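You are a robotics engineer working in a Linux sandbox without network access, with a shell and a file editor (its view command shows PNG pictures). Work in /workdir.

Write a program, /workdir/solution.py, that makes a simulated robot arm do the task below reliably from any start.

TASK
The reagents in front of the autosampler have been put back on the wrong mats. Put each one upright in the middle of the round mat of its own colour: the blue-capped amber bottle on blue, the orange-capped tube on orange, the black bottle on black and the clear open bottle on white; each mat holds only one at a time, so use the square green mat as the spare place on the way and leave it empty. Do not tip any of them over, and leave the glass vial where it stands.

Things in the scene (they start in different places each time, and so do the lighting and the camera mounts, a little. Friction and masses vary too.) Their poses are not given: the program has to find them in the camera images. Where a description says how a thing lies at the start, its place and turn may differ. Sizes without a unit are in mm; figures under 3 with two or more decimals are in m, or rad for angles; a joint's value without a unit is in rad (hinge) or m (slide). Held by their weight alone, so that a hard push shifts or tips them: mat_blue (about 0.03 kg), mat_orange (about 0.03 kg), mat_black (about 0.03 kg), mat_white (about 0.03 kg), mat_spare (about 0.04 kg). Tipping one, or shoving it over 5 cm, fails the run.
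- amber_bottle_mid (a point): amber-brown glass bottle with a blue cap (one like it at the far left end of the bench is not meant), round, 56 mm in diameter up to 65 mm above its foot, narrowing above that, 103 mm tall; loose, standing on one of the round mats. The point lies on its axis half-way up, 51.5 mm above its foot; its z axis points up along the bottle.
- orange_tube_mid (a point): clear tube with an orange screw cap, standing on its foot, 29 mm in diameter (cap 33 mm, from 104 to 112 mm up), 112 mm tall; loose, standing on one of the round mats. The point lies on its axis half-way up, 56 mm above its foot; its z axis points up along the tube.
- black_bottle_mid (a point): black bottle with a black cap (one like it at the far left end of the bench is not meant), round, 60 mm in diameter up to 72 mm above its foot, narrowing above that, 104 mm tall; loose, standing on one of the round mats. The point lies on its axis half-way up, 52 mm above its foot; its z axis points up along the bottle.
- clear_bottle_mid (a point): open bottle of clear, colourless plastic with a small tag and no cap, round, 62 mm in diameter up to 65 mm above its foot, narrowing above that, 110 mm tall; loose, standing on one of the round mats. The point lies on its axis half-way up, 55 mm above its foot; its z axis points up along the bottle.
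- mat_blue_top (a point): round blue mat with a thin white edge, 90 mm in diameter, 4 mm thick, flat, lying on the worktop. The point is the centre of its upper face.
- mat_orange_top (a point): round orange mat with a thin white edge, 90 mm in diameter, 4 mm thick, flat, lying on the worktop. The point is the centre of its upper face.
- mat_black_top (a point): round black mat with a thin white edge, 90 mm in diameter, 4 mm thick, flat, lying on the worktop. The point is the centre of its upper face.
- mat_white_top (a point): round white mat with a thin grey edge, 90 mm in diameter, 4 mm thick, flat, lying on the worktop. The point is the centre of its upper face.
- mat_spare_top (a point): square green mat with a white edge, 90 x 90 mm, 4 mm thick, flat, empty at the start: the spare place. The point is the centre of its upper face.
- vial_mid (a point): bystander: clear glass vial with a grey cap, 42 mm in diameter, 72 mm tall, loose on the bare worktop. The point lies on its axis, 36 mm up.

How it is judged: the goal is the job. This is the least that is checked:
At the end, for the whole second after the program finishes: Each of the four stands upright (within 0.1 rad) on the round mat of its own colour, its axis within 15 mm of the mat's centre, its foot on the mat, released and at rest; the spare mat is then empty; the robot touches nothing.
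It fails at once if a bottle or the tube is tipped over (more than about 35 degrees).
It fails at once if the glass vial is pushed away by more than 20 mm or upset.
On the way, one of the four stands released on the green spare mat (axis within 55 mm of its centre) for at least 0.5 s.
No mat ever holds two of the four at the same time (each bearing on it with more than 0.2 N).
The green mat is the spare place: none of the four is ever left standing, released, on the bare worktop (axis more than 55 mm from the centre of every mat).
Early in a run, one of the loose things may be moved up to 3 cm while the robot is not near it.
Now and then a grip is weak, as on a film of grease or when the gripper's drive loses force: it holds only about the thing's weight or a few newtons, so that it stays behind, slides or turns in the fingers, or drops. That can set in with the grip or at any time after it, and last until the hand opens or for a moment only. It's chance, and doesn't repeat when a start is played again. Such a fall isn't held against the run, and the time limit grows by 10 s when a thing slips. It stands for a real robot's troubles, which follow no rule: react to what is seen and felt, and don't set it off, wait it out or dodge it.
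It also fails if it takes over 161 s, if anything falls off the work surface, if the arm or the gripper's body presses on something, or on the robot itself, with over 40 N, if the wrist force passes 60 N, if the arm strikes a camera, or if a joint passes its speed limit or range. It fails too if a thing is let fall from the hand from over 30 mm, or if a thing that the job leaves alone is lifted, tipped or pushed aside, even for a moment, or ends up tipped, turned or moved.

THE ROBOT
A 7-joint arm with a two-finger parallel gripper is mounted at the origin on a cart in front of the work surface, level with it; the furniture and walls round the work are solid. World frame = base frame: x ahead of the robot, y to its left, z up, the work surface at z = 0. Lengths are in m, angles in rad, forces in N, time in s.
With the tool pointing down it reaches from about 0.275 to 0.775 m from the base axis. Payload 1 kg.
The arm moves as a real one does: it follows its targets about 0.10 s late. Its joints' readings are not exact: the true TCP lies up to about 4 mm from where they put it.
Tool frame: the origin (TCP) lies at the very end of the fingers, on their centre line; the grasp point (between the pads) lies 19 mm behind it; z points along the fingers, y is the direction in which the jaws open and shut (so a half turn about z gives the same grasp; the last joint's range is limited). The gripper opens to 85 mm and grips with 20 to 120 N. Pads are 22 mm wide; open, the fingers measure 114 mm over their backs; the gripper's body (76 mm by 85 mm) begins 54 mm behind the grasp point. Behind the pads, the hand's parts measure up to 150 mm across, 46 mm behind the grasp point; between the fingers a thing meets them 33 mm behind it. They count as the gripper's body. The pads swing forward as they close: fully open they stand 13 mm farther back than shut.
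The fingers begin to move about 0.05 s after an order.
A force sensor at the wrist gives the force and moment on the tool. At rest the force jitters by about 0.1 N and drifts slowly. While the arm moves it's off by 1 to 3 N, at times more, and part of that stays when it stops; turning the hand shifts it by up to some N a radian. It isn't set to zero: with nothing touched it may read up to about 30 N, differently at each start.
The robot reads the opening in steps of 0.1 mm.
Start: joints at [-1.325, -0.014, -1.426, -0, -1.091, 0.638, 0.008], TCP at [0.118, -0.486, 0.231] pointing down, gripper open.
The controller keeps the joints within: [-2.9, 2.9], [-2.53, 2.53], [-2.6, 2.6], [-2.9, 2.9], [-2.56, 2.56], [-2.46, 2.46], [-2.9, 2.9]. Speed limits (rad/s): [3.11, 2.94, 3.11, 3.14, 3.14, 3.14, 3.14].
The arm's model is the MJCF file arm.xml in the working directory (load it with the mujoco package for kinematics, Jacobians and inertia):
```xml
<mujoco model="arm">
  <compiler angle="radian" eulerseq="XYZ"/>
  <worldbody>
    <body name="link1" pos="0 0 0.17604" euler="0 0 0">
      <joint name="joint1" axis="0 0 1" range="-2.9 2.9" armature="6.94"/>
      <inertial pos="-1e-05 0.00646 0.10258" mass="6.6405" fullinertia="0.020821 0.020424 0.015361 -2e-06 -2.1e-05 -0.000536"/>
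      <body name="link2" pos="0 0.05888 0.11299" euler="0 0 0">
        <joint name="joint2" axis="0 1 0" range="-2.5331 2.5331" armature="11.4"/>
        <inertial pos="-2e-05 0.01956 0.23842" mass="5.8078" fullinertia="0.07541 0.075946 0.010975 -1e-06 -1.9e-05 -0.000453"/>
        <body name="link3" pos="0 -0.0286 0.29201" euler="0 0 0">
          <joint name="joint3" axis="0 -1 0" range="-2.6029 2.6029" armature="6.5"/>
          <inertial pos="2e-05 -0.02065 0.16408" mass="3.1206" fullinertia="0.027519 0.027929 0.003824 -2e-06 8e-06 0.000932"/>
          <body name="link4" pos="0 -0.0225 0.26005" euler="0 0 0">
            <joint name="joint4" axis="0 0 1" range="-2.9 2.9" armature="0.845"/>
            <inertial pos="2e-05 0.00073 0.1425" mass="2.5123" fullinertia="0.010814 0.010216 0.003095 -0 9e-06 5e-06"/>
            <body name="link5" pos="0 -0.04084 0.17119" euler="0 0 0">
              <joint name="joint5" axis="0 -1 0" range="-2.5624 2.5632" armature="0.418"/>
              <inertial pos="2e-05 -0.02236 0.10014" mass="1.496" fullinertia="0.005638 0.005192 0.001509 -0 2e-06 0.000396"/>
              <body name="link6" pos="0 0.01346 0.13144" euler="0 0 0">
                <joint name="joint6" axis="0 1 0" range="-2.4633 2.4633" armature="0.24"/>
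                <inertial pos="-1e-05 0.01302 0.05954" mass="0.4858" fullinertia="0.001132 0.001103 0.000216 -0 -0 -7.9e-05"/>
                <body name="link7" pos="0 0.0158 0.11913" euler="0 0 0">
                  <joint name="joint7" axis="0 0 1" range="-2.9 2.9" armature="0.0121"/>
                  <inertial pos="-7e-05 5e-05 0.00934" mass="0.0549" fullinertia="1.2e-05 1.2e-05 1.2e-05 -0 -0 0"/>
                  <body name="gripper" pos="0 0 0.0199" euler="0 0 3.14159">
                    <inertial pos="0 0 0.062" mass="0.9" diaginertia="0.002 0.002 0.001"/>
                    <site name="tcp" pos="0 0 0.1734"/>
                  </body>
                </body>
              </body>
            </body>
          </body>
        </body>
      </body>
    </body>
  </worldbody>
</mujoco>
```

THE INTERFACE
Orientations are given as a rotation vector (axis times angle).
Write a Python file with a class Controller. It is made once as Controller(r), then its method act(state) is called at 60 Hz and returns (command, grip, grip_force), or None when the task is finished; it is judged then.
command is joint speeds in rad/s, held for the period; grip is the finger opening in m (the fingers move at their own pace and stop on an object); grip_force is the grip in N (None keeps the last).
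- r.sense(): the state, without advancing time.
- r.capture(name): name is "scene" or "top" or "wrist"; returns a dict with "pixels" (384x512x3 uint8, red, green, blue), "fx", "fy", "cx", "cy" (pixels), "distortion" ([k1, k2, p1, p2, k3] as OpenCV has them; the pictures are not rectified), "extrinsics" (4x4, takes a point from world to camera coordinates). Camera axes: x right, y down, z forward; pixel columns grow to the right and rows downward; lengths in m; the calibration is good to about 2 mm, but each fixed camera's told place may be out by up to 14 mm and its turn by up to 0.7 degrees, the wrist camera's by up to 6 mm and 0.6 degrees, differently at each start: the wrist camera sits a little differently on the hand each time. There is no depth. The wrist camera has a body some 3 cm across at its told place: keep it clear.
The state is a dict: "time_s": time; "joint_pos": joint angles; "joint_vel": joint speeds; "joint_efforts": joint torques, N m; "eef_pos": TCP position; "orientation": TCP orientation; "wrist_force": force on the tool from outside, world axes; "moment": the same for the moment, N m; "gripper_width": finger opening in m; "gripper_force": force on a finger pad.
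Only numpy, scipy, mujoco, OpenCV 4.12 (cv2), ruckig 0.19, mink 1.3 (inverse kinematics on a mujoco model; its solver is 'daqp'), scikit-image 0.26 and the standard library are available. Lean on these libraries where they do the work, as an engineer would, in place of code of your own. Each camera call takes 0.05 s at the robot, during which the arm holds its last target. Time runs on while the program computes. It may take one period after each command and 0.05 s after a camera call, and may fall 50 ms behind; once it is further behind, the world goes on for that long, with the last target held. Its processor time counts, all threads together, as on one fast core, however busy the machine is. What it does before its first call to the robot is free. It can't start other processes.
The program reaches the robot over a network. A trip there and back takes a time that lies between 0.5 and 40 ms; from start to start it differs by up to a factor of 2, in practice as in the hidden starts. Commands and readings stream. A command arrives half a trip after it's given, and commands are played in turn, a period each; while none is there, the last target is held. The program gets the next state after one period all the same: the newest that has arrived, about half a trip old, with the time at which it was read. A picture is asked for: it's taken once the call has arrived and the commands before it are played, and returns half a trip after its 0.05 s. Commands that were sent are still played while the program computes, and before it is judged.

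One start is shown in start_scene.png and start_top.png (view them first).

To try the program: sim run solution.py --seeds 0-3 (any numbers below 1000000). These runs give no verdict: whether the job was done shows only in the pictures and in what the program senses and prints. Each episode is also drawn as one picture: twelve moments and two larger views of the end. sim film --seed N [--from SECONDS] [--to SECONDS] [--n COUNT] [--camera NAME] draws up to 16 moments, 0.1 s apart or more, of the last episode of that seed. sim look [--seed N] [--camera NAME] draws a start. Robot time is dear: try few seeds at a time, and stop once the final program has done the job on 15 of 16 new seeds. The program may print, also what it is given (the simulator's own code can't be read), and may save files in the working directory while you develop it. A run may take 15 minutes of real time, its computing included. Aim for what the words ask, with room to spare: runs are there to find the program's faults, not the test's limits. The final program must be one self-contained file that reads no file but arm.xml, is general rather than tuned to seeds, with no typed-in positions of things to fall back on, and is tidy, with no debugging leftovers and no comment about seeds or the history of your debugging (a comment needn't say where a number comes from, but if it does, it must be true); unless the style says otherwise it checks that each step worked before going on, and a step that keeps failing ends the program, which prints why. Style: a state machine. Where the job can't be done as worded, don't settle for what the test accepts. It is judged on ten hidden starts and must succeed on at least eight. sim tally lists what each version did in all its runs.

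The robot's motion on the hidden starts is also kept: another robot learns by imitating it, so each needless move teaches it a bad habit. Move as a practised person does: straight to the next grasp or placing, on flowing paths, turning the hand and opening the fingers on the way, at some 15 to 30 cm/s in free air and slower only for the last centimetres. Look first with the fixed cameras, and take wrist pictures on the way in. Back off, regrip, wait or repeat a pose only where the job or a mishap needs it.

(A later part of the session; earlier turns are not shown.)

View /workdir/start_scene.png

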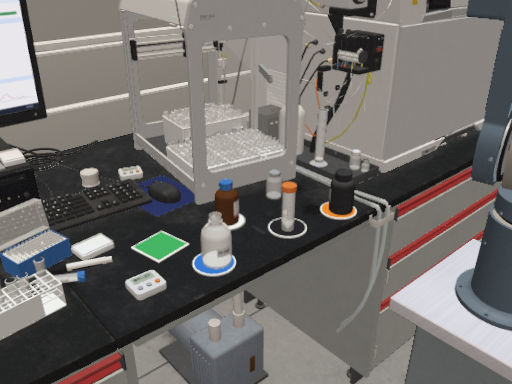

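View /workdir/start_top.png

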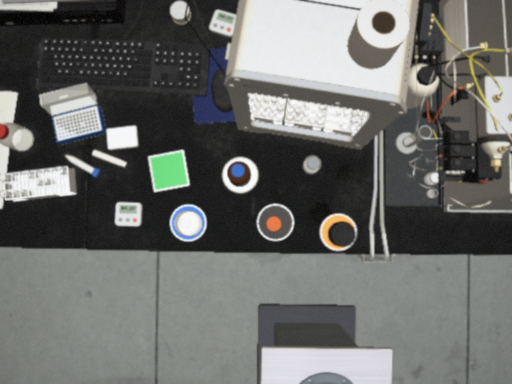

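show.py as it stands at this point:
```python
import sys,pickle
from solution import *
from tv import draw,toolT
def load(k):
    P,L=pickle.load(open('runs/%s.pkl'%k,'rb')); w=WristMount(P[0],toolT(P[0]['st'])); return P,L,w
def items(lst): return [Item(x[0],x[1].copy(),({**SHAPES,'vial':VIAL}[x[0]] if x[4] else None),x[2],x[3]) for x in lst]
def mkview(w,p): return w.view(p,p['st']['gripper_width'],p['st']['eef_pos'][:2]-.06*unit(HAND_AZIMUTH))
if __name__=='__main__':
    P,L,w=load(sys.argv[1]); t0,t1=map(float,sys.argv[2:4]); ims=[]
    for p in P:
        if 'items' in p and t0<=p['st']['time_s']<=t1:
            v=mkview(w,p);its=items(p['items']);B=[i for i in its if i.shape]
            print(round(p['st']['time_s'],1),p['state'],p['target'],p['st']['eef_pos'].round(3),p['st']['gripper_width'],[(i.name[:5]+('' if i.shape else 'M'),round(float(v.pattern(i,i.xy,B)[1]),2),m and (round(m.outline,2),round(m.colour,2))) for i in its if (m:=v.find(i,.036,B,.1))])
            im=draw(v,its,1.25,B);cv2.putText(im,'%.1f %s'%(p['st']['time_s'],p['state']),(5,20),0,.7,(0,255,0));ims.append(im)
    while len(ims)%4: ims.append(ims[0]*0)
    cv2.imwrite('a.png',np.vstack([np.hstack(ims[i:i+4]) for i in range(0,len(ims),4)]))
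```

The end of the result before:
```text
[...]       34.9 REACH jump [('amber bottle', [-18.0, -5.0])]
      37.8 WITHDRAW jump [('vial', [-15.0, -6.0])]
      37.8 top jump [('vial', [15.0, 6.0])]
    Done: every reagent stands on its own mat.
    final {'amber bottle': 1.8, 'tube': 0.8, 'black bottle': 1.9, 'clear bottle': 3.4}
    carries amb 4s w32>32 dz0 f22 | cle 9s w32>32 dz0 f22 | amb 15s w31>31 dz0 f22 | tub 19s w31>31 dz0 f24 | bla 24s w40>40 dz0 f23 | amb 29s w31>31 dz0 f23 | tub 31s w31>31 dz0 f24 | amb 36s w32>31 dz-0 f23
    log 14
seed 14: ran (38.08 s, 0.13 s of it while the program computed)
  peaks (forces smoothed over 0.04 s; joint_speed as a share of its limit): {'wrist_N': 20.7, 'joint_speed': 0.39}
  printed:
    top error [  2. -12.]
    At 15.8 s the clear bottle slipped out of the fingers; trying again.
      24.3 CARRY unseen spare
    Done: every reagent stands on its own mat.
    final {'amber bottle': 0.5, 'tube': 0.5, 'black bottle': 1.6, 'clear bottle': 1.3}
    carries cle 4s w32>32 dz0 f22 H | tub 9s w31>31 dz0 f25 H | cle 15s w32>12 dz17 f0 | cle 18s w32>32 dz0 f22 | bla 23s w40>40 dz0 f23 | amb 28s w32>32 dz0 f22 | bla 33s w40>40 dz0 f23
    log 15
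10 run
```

```bash
cd /workdir; ls -la runs | tail -4; python show.py 12 27 32; sim film --seed 11 --from 3.7 --to 5.2 --n 16 --camera wrist; python - <<'E'
from show import *
for k,t0,t1 in ((13,20.8,22.2),(10,12.9,14.2),(15,14.9,16)):
    P,L,w=load(k);print(k);F0=[l[0]['wrist_force'] for l in L if l[0]['time_s']>t0-.3][0]
    for l in [l for l in L if t0<l[0]['time_s']<t1][::3]:
        s=l[0];print('%.2f'%s['time_s'],l[1],(s['eef_pos']*1e3).round(1),(l[2]*1e3).round(),'w %.1f f %.1f'%(s['gripper_width']*1e3,s['gripper_force']),(s['wrist_force']-F0).round(1))
E
```

View /workdir/a.png

```text
-rw-r--r-- 1 agent agent 24955758 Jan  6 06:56 6.pkl
-rw-r--r-- 1 agent agent 19367654 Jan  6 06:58 7.pkl
-rw-r--r-- 1 agent agent 19382873 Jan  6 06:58 8.pkl
-rw-r--r-- 1 agent agent 22640429 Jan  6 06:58 9.pkl
27.1 GRIP amber bottle [0.457 0.307 0.092] 0.031752 [('amber', 0.73, (0.45, 0.72)), ('tube', 0.23, (0.79, 0.0)), ('clear', 0.18, (0.72, 0.0)), ('whiteM', 0.45, (0.75, 0.97)), ('blueM', 0.39, (0.78, 0.96)), ('orangM', 0.54, (0.82, 1.0)), ('spareM', 0.68, (0.73, 1.0))]
28.0 CARRY blue [0.538 0.246 0.121] 0.031626 [('amber', 0.72, (0.43, 0.86)), ('tube', 0.32, (0.72, 1.0)), ('clear', 0.48, (0.54, 1.0)), ('whiteM', 0.65, (0.7, 1.0)), ('blackM', 0.38, (0.67, 0.99)), ('blueM', 0.16, (0.87, 1.0)), ('orangM', 0.72, (0.82, 1.0)), ('spareM', 0.44, (0.76, 1.0))]
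29.2 RELEASE amber bottle [0.58  0.216 0.091] 0.061992 [('amber', 1.0, (0.57, 0.68)), ('clear', 0.22, (0.6, 1.0)), ('vial', 0.2, (0.88, 0.0)), ('whiteM', 0.42, (0.69, 1.0)), ('blueM', 0.67, (0.86, 1.0)), ('orangM', 0.29, (0.87, 1.0))]
30.2 WITHDRAW amber bottle [0.581 0.216 0.188] 0.066024 [('amber', 1.0, (0.61, 0.52)), ('tube', 0.36, (0.63, 1.0)), ('black', 0.17, (0.61, 0.0)), ('clear', 0.73, (0.42, 0.97)), ('vial', 1.0, (0.58, 1.0)), ('whiteM', 0.41, (0.64, 1.0)), ('blackM', 0.49, (0.74, 1.0)), ('blueM', 0.67, (0.86, 1.0)), ('orangM', 0.41, (0.86, 1.0))]
31.2 SEARCH amber bottle [0.581 0.216 0.212] 0.08505 [('amber', 1.0, (0.62, 0.51)), ('tube', 0.43, (0.71, 0.97)), ('black', 0.26, (0.53, 1.0)), ('clear', 0.82, (0.44, 0.98)), ('vial', 0.99, (0.6, 1.0)), ('whiteM', 0.42, (0.66, 1.0)), ('blackM', 0.55, (0.78, 0.99)), ('blueM', 0.69, (0.85, 1.0)), ('orangM', 0.41, (0.85, 1.0))]
picture: /workdir/pics/part_0_11.png
13
20.81 REACH [605.3 207.5 101.5] [606. 207.  95.] w 76.0 f 0.0 [-1.  -0.9 -1.5]
20.86 REACH [606.  208.   98.8] [606. 207.  92.] w 76.0 f 0.0 [-1.  -0.4 -0.9]
20.91 REACH [606.6 208.3  96.3] [606. 207.  91.] w 76.0 f 0.0 [-0.9  0.  -1. ]
20.96 REACH [606.6 208.4  94. ] [606. 207.  91.] w 76.0 f 0.0 [-0.6 -0.2 -0.9]
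21.01 GRIP [606.2 208.3  92.4] [606. 207.  91.] w 76.0 f 0.0 [-0.9 -0.2 -1.2]
21.06 GRIP [606.1 208.2  91.8] [606. 207.  91.] w 76.0 f 0.0 [-1.1 -0.5 -1.1]
21.11 GRIP [606.2 208.2  91.8] [606. 207.  91.] w 70.3 f 0.0 [-1.  -0.5 -0.8]
21.16 GRIP [606.3 208.3  91.8] [606. 207.  91.] w 63.3 f 0.0 [-1.  -0.5 -0.9]
21.21 GRIP [606.3 208.3  91.8] [606. 207.  91.] w 55.9 f 0.0 [-1.  -0.6 -0.9]
21.26 GRIP [606.3 208.3  91.8] [606. 207.  91.] w 48.4 f 0.0 [-0.9 -0.5 -1. ]
21.31 GRIP [606.4 208.3  91.9] [606. 207.  91.] w 40.7 f 16.1 [-2.6  0.4  8.4]
21.46 CARRY [606.4 208.3  92. ] [606. 207.  91.] w 39.8 f 24.3 [-2.9 -0.8  9. ]
21.51 CARRY [606.6 208.5  92.1] [606. 207.  92.] w 39.8 f 23.6 [-4.5  0.8 18.4]
21.56 CARRY [606.7 208.5  92.2] [606. 207.  94.] w 39.9 f 20.8 [-4.4  0.3 15.6]
21.61 CARRY [606.6 208.5  92. ] [606. 207.  98.] w 40.7 f 11.0 [-2.7 -0.3  6.9]
21.66 CARRY [606.6 208.5  92. ] [605. 206. 103.] w 40.8 f 10.0 [-2.8 -0.1  6.9]
21.71 CARRY [606.1 208.2  92.7] [602. 204. 108.] w 40.8 f 4.2 [-0.9 -0.1  1.8]
21.76 CARRY [604.3 206.9  95.4] [598. 200. 112.] w 39.8 f 3.3 [-0.9  0.1 -2.5]
21.81 CARRY [602.6 205.1 101.4] [591. 195. 115.] w 38.2 f 5.4 [0.1 0.9 0.8]
21.86 CARRY [599.9 202.2 108.6] [584. 190. 116.] w 32.0 f 0.5 [0.9 0.2 0.2]
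21.91 CARRY [594.9 197.6 113.9] [579. 186. 117.] w 24.1 f 0.0 [ 0.2  0.2 -0. ]
21.96 CARRY [588.5 192.1 116.5] [578. 185. 117.] w 16.0 f 0.0 [-0.4  0.3  1.3]
22.01 SEARCH [582.4 187.4 117.2] [578. 185. 117.] w 7.9 f 0.0 [-1.8 -0.9 -0.2]
22.06 SEARCH [578.9 184.8 117.1] [578. 185. 117.] w 8.8 f 0.0 [-1.5 -1.  -1.1]
22.11 SEARCH [578.3 184.4 117.1] [578. 185. 117.] w 16.1 f 0.0 [-1.3 -0.4 -1. ]
22.16 SEARCH [578.6 184.5 117.1] [578. 185. 117.] w 23.6 f 0.0 [-0.9 -0.3 -0.8]
10
12.91 REACH [446.4 237.4  98.4] [447. 237.  92.] w 76.0 f 0.0 [-0.9  0.7  1.3]
12.96 REACH [447.  237.8  96. ] [447. 237.  91.] w 76.0 f 0.0 [-1.   0.4  1.2]
13.01 REACH [447.  237.8  93.8] [447. 237.  91.] w 76.0 f 0.0 [-0.6  0.   0.6]
13.06 GRIP [446.6 237.6  92.2] [447. 237.  91.] w 76.0 f 0.0 [-0.9 -0.1  0.7]
13.11 GRIP [446.4 237.5  91.6] [447. 237.  91.] w 76.0 f 0.0 [-1.   0.   0.8]
13.16 GRIP [446.6 237.5  91.7] [447. 237.  91.] w 70.3 f 0.0 [-0.7  0.1  0.8]
13.21 GRIP [446.8 237.4  91.7] [447. 237.  91.] w 63.3 f 0.0 [-0.7  0.   0.9]
13.26 GRIP [446.9 237.3  91.7] [447. 237.  91.] w 55.9 f 0.0 [-0.7  0.1  0.9]
13.31 GRIP [447.  237.3  91.7] [447. 237.  91.] w 48.4 f 0.0 [-0.7 -0.   0.9]
13.36 CARRY [447.1 237.3  91.8] [447. 237.  91.] w 40.7 f 19.1 [-2.1  0.3 11.6]
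13.51 CARRY [447.4 237.3  91.9] [447. 237.  91.] w 40.1 f 23.6 [-1.5  0.7  9.1]
13.56 CARRY [447.7 237.5  92.1] [447. 237.  92.] w 39.8 f 25.8 [-3.5  1.6 24.4]
13.61 CARRY [447.8 237.6  92.1] [447. 237.  95.] w 39.8 f 25.9 [-3.7  1.5 22.3]
13.66 CARRY [447.8 237.6  92.1] [447. 237.  99.] w 39.8 f 25.3 [-3.8  1.  20.2]
13.71 CARRY [447.9 237.7  92.8] [449. 237. 105.] w 39.4 f 24.8 [-4.   1.2 16. ]
13.76 CARRY [448.1 237.2  95. ] [454. 236. 109.] w 38.4 f 25.2 [-1.2  0.7  3.2]
13.81 CARRY [449.5 236.5  98.8] [460. 236. 113.] w 37.7 f 24.7 [-1.1  1.   3.5]
13.86 CARRY [453.3 235.9 105.2] [469. 236. 116.] w 35.5 f 24.0 [-3.4  0.2  7. ]
13.91 CARRY [459.4 235.1 111.4] [476. 235. 117.] w 28.5 f 0.0 [-1.9 -0.1  0.8]
13.96 CARRY [468.  234.8 115.7] [478. 235. 117.] w 20.4 f 0.0 [-1.   0.1  1.2]
14.01 SEARCH [475.9 234.6 117.8] [478. 235. 117.] w 12.3 f 0.0 [ 0.2 -0.   0.8]
14.06 SEARCH [480.  234.1 118. ] [478. 235. 117.] w 8.3 f 0.0 [ 0.4 -0.1  1.1]
14.11 SEARCH [480.6 233.4 117.2] [478. 235. 117.] w 15.4 f 0.0 [-0.1 -0.1  0.6]
14.16 SEARCH [480.1 233.2 116.9] [478. 235. 117.] w 22.8 f 0.0 [-0.9 -0.1  1.4]
15
14.91 REACH [614.4 121.  100.9] [614. 120.  98.] w 59.3 f 0.0 [0.  0.8 0.4]
14.96 GRIP [614.2 120.9  99.4] [614. 120.  98.] w 59.3 f 0.0 [-0.6  0.5  0.4]
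15.01 GRIP [614.1 120.9  98.8] [614. 120.  98.] w 59.3 f 0.0 [-0.4  0.4  0.7]
15.06 GRIP [614.3 120.9  98.8] [614. 120.  98.] w 53.5 f 0.0 [-0.1  0.2  0.8]
15.11 GRIP [614.4 121.   98.8] [614. 120.  98.] w 46.2 f 0.0 [-0.   0.3  0.8]
15.16 GRIP [614.4 121.   98.9] [614. 120.  98.] w 38.7 f 0.0 [-0.2  0.4  0.8]
15.21 CARRY [614.5 121.   98.9] [614. 120.  98.] w 31.9 f 24.7 [-1.5 -0.3  4.7]
15.36 CARRY [614.5 121.   98.9] [614. 120.  98.] w 31.6 f 23.0 [-1.   0.6  4.7]
15.41 CARRY [614.9 121.   99.3] [614. 120.  99.] w 31.2 f 25.6 [-3.9  1.2 25. ]
15.46 CARRY [615.1 121.   99.3] [614. 120. 102.] w 31.2 f 25.9 [-4.   1.6 21.6]
15.51 CARRY [615.1 121.   99.3] [614. 121. 106.] w 31.2 f 25.7 [-4.1  1.6 20.9]
15.56 CARRY [615.3 121.   99.8] [614. 122. 112.] w 30.7 f 24.9 [-3.1  1.5 18.9]
15.61 CARRY [615.4 121.  102.2] [613. 126. 117.] w 28.7 f 25.0 [-3.1  3.1 18.9]
15.66 CARRY [615.3 121.3 106.5] [612. 131. 121.] w 24.8 f 25.2 [-3.4  1.5 19.2]
15.71 CARRY [614.7 123.2 111.7] [612. 134. 123.] w 19.8 f 25.4 [-5.  -0.9 19.6]
15.76 CARRY [614.5 127.1 116.1] [612. 135. 124.] w 11.7 f 0.0 [-0.5  1.4  1.3]
15.81 SEARCH [614.1 131.  118.2] [612. 135. 124.] w 3.7 f 0.0 [-0.4  2.2  0.9]
15.86 SEARCH [613.1 133.  119. ] [612. 135. 124.] w 4.8 f 0.0 [-0.2  1.3  0.7]
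15.91 SEARCH [612.1 133.5 119. ] [612. 135. 124.] w 12.1 f 0.0 [-0.5  1.   0.2]
15.96 SEARCH [611.5 133.4 119.2] [612. 135. 124.] w 19.5 f 0.0 [-0.5  0.7  0.3]
```

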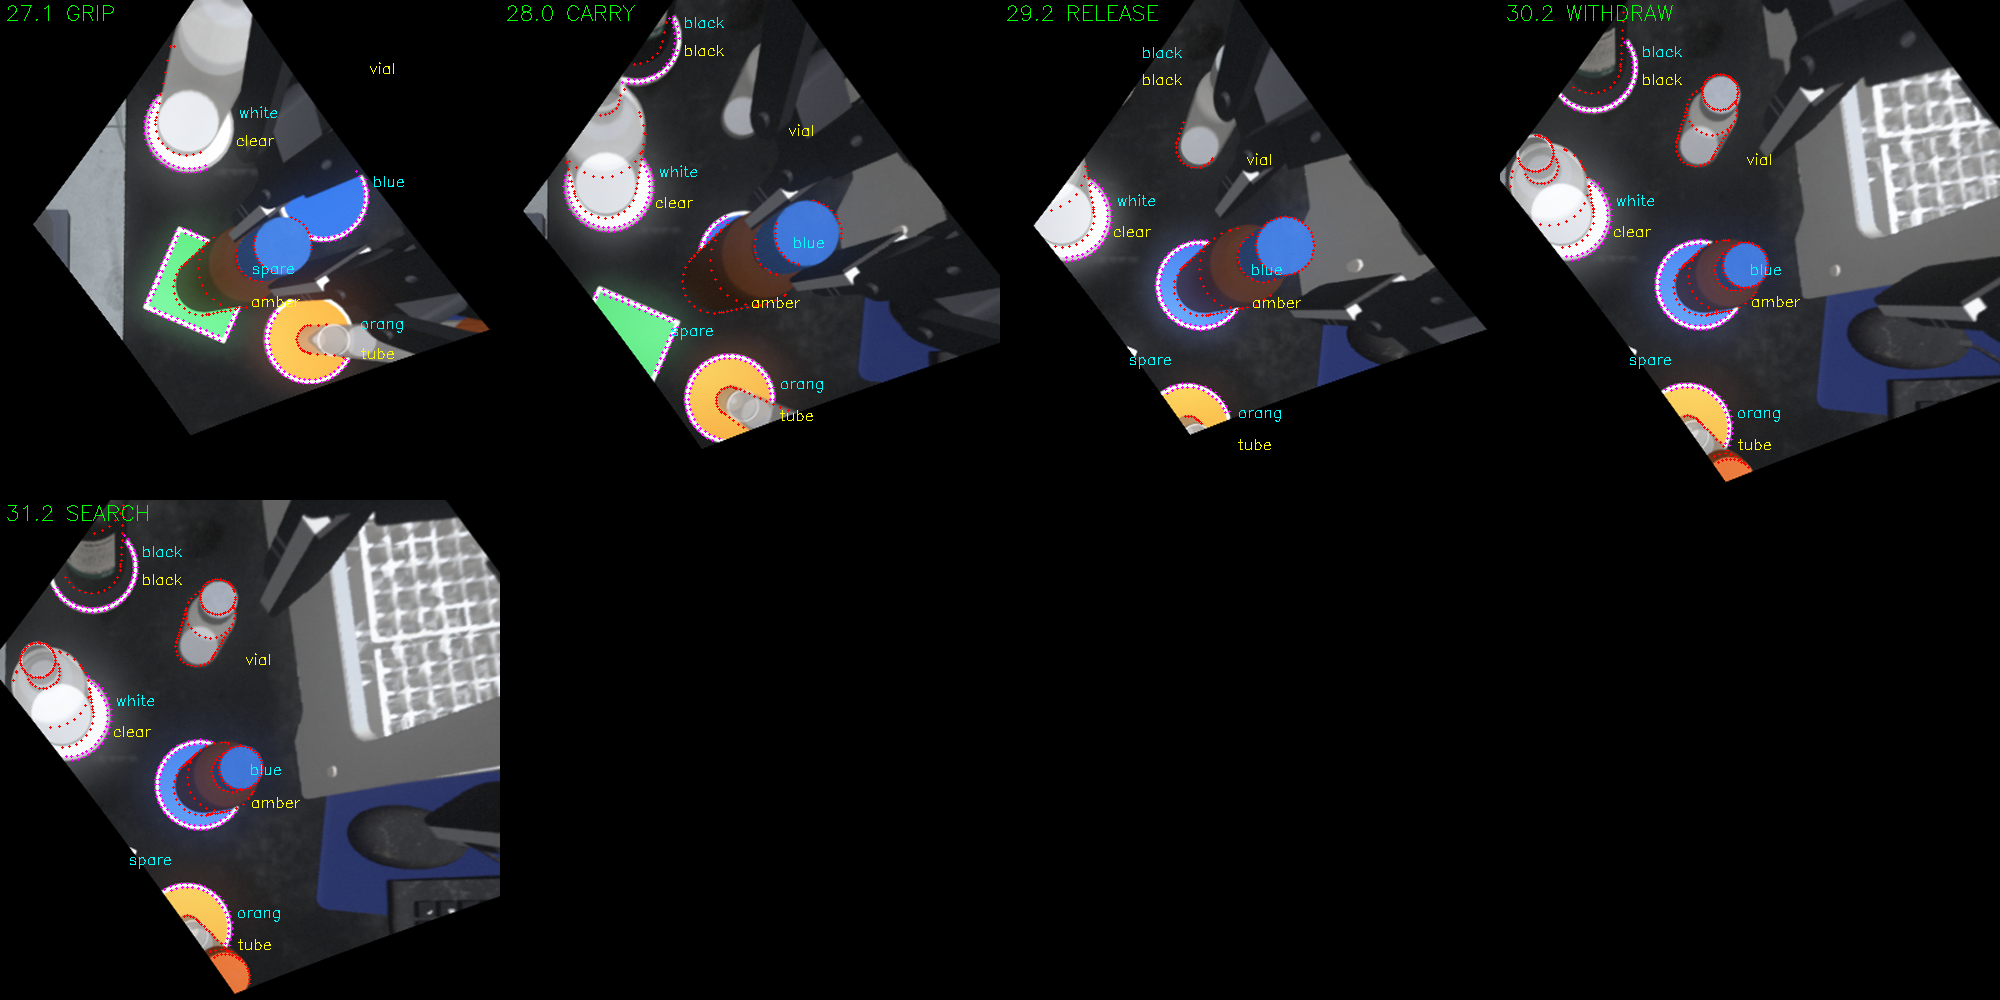

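View /workdir/pics/part_0_11.png

```bash
cd /workdir; python - <<'E'
from show import *
P,L,w=load(12);p=[p for p in P if p['name']=='wrist'][-1];v=mkview(w,p);i=items(p['items'])[0];print(i.name)
for c,pts in v.pattern(i,i.xy)[0].patches: print(v.sample(v.image,pts)[0].tolist())
P,L,w=load(14);p=P[2];v=mkview(w,p);its=items(p['prior']);B=its[:5]
for i in its: print(i.name,v.pattern(i,i.xy,B)[1],v.find(i,.045,(),0),v.find(i,.045,B,0))
cv2.imwrite('a.png',draw(v,its,2))
E
```

View /workdir/a.png

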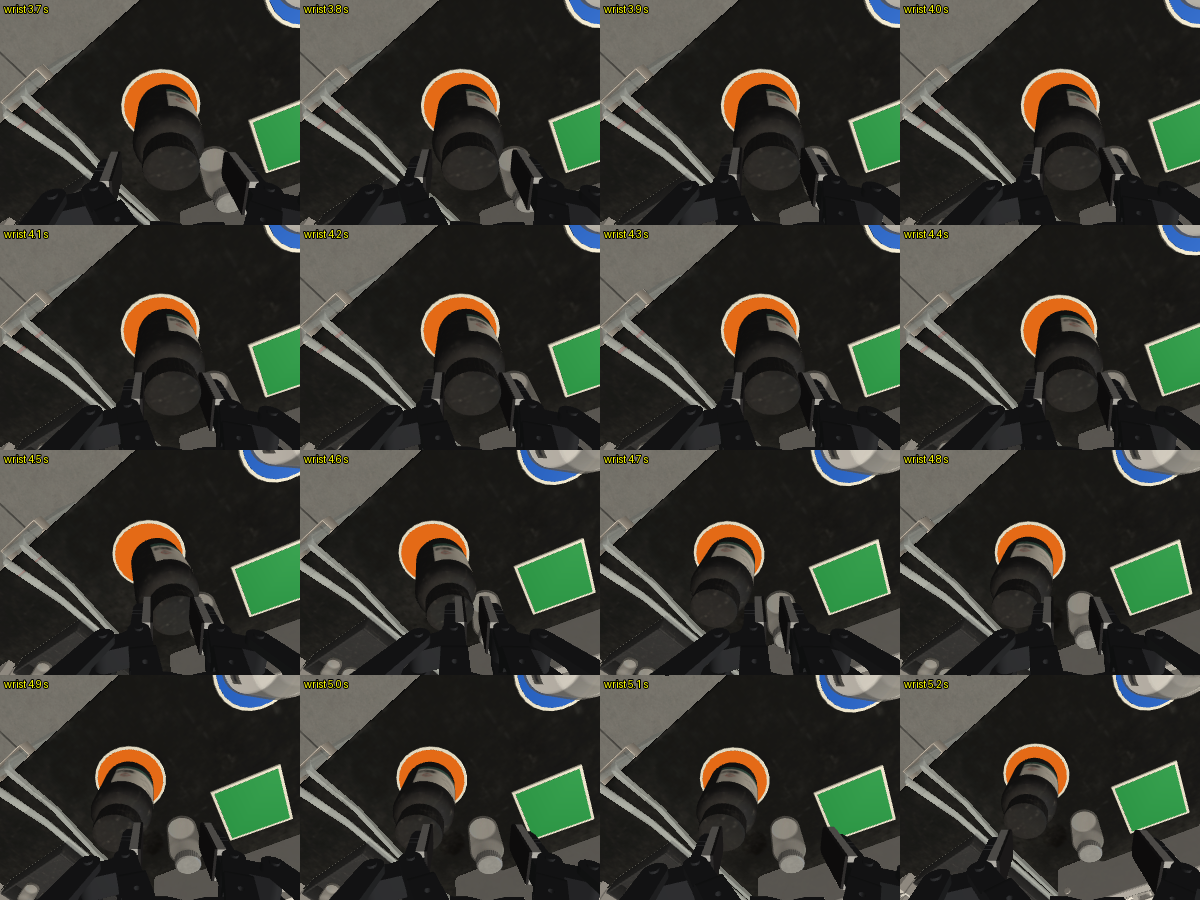

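```text
amber bottle
[[62, 118, 214], [62, 118, 214], [67, 121, 216], [63, 118, 214], [68, 121, 218], [65, 120, 217], [65, 119, 215], [64, 119, 216], [64, 119, 216], [66, 121, 216], [68, 121, 217], [66, 119, 216]]
[[87, 57, 58], [84, 56, 60], [79, 55, 63], [62, 49, 66], [57, 47, 67], [57, 48, 68], [57, 47, 66], [70, 52, 66], [78, 53, 61], [81, 54, 58], [86, 57, 58]]
amber bottle 1.0 Match(xy=array([ 0.44725664, -0.0279533 ]), outline=0.6338596940040588, colour=0.6401980370283127) Match(xy=array([ 0.44725664, -0.0279533 ]), outline=0.6338596940040588, colour=0.6401980370283127)
tube 0.0 None None
black bottle 0.0 None None
clear bottle 0.0 None None
vial 0.0 None None
black 0.0 None None
blue 0.0 None None
white 0.6666666666666666 Match(xy=array([ 0.44462331, -0.0210533 ]), outline=0.2886698246002197, colour=0.7878720164299011) Match(xy=array([ 0.44462331, -0.0210533 ]), outline=0.43236255645751953, colour=0.9374224543571472)
orange 0.0 None None
spare 0.0 None None
```

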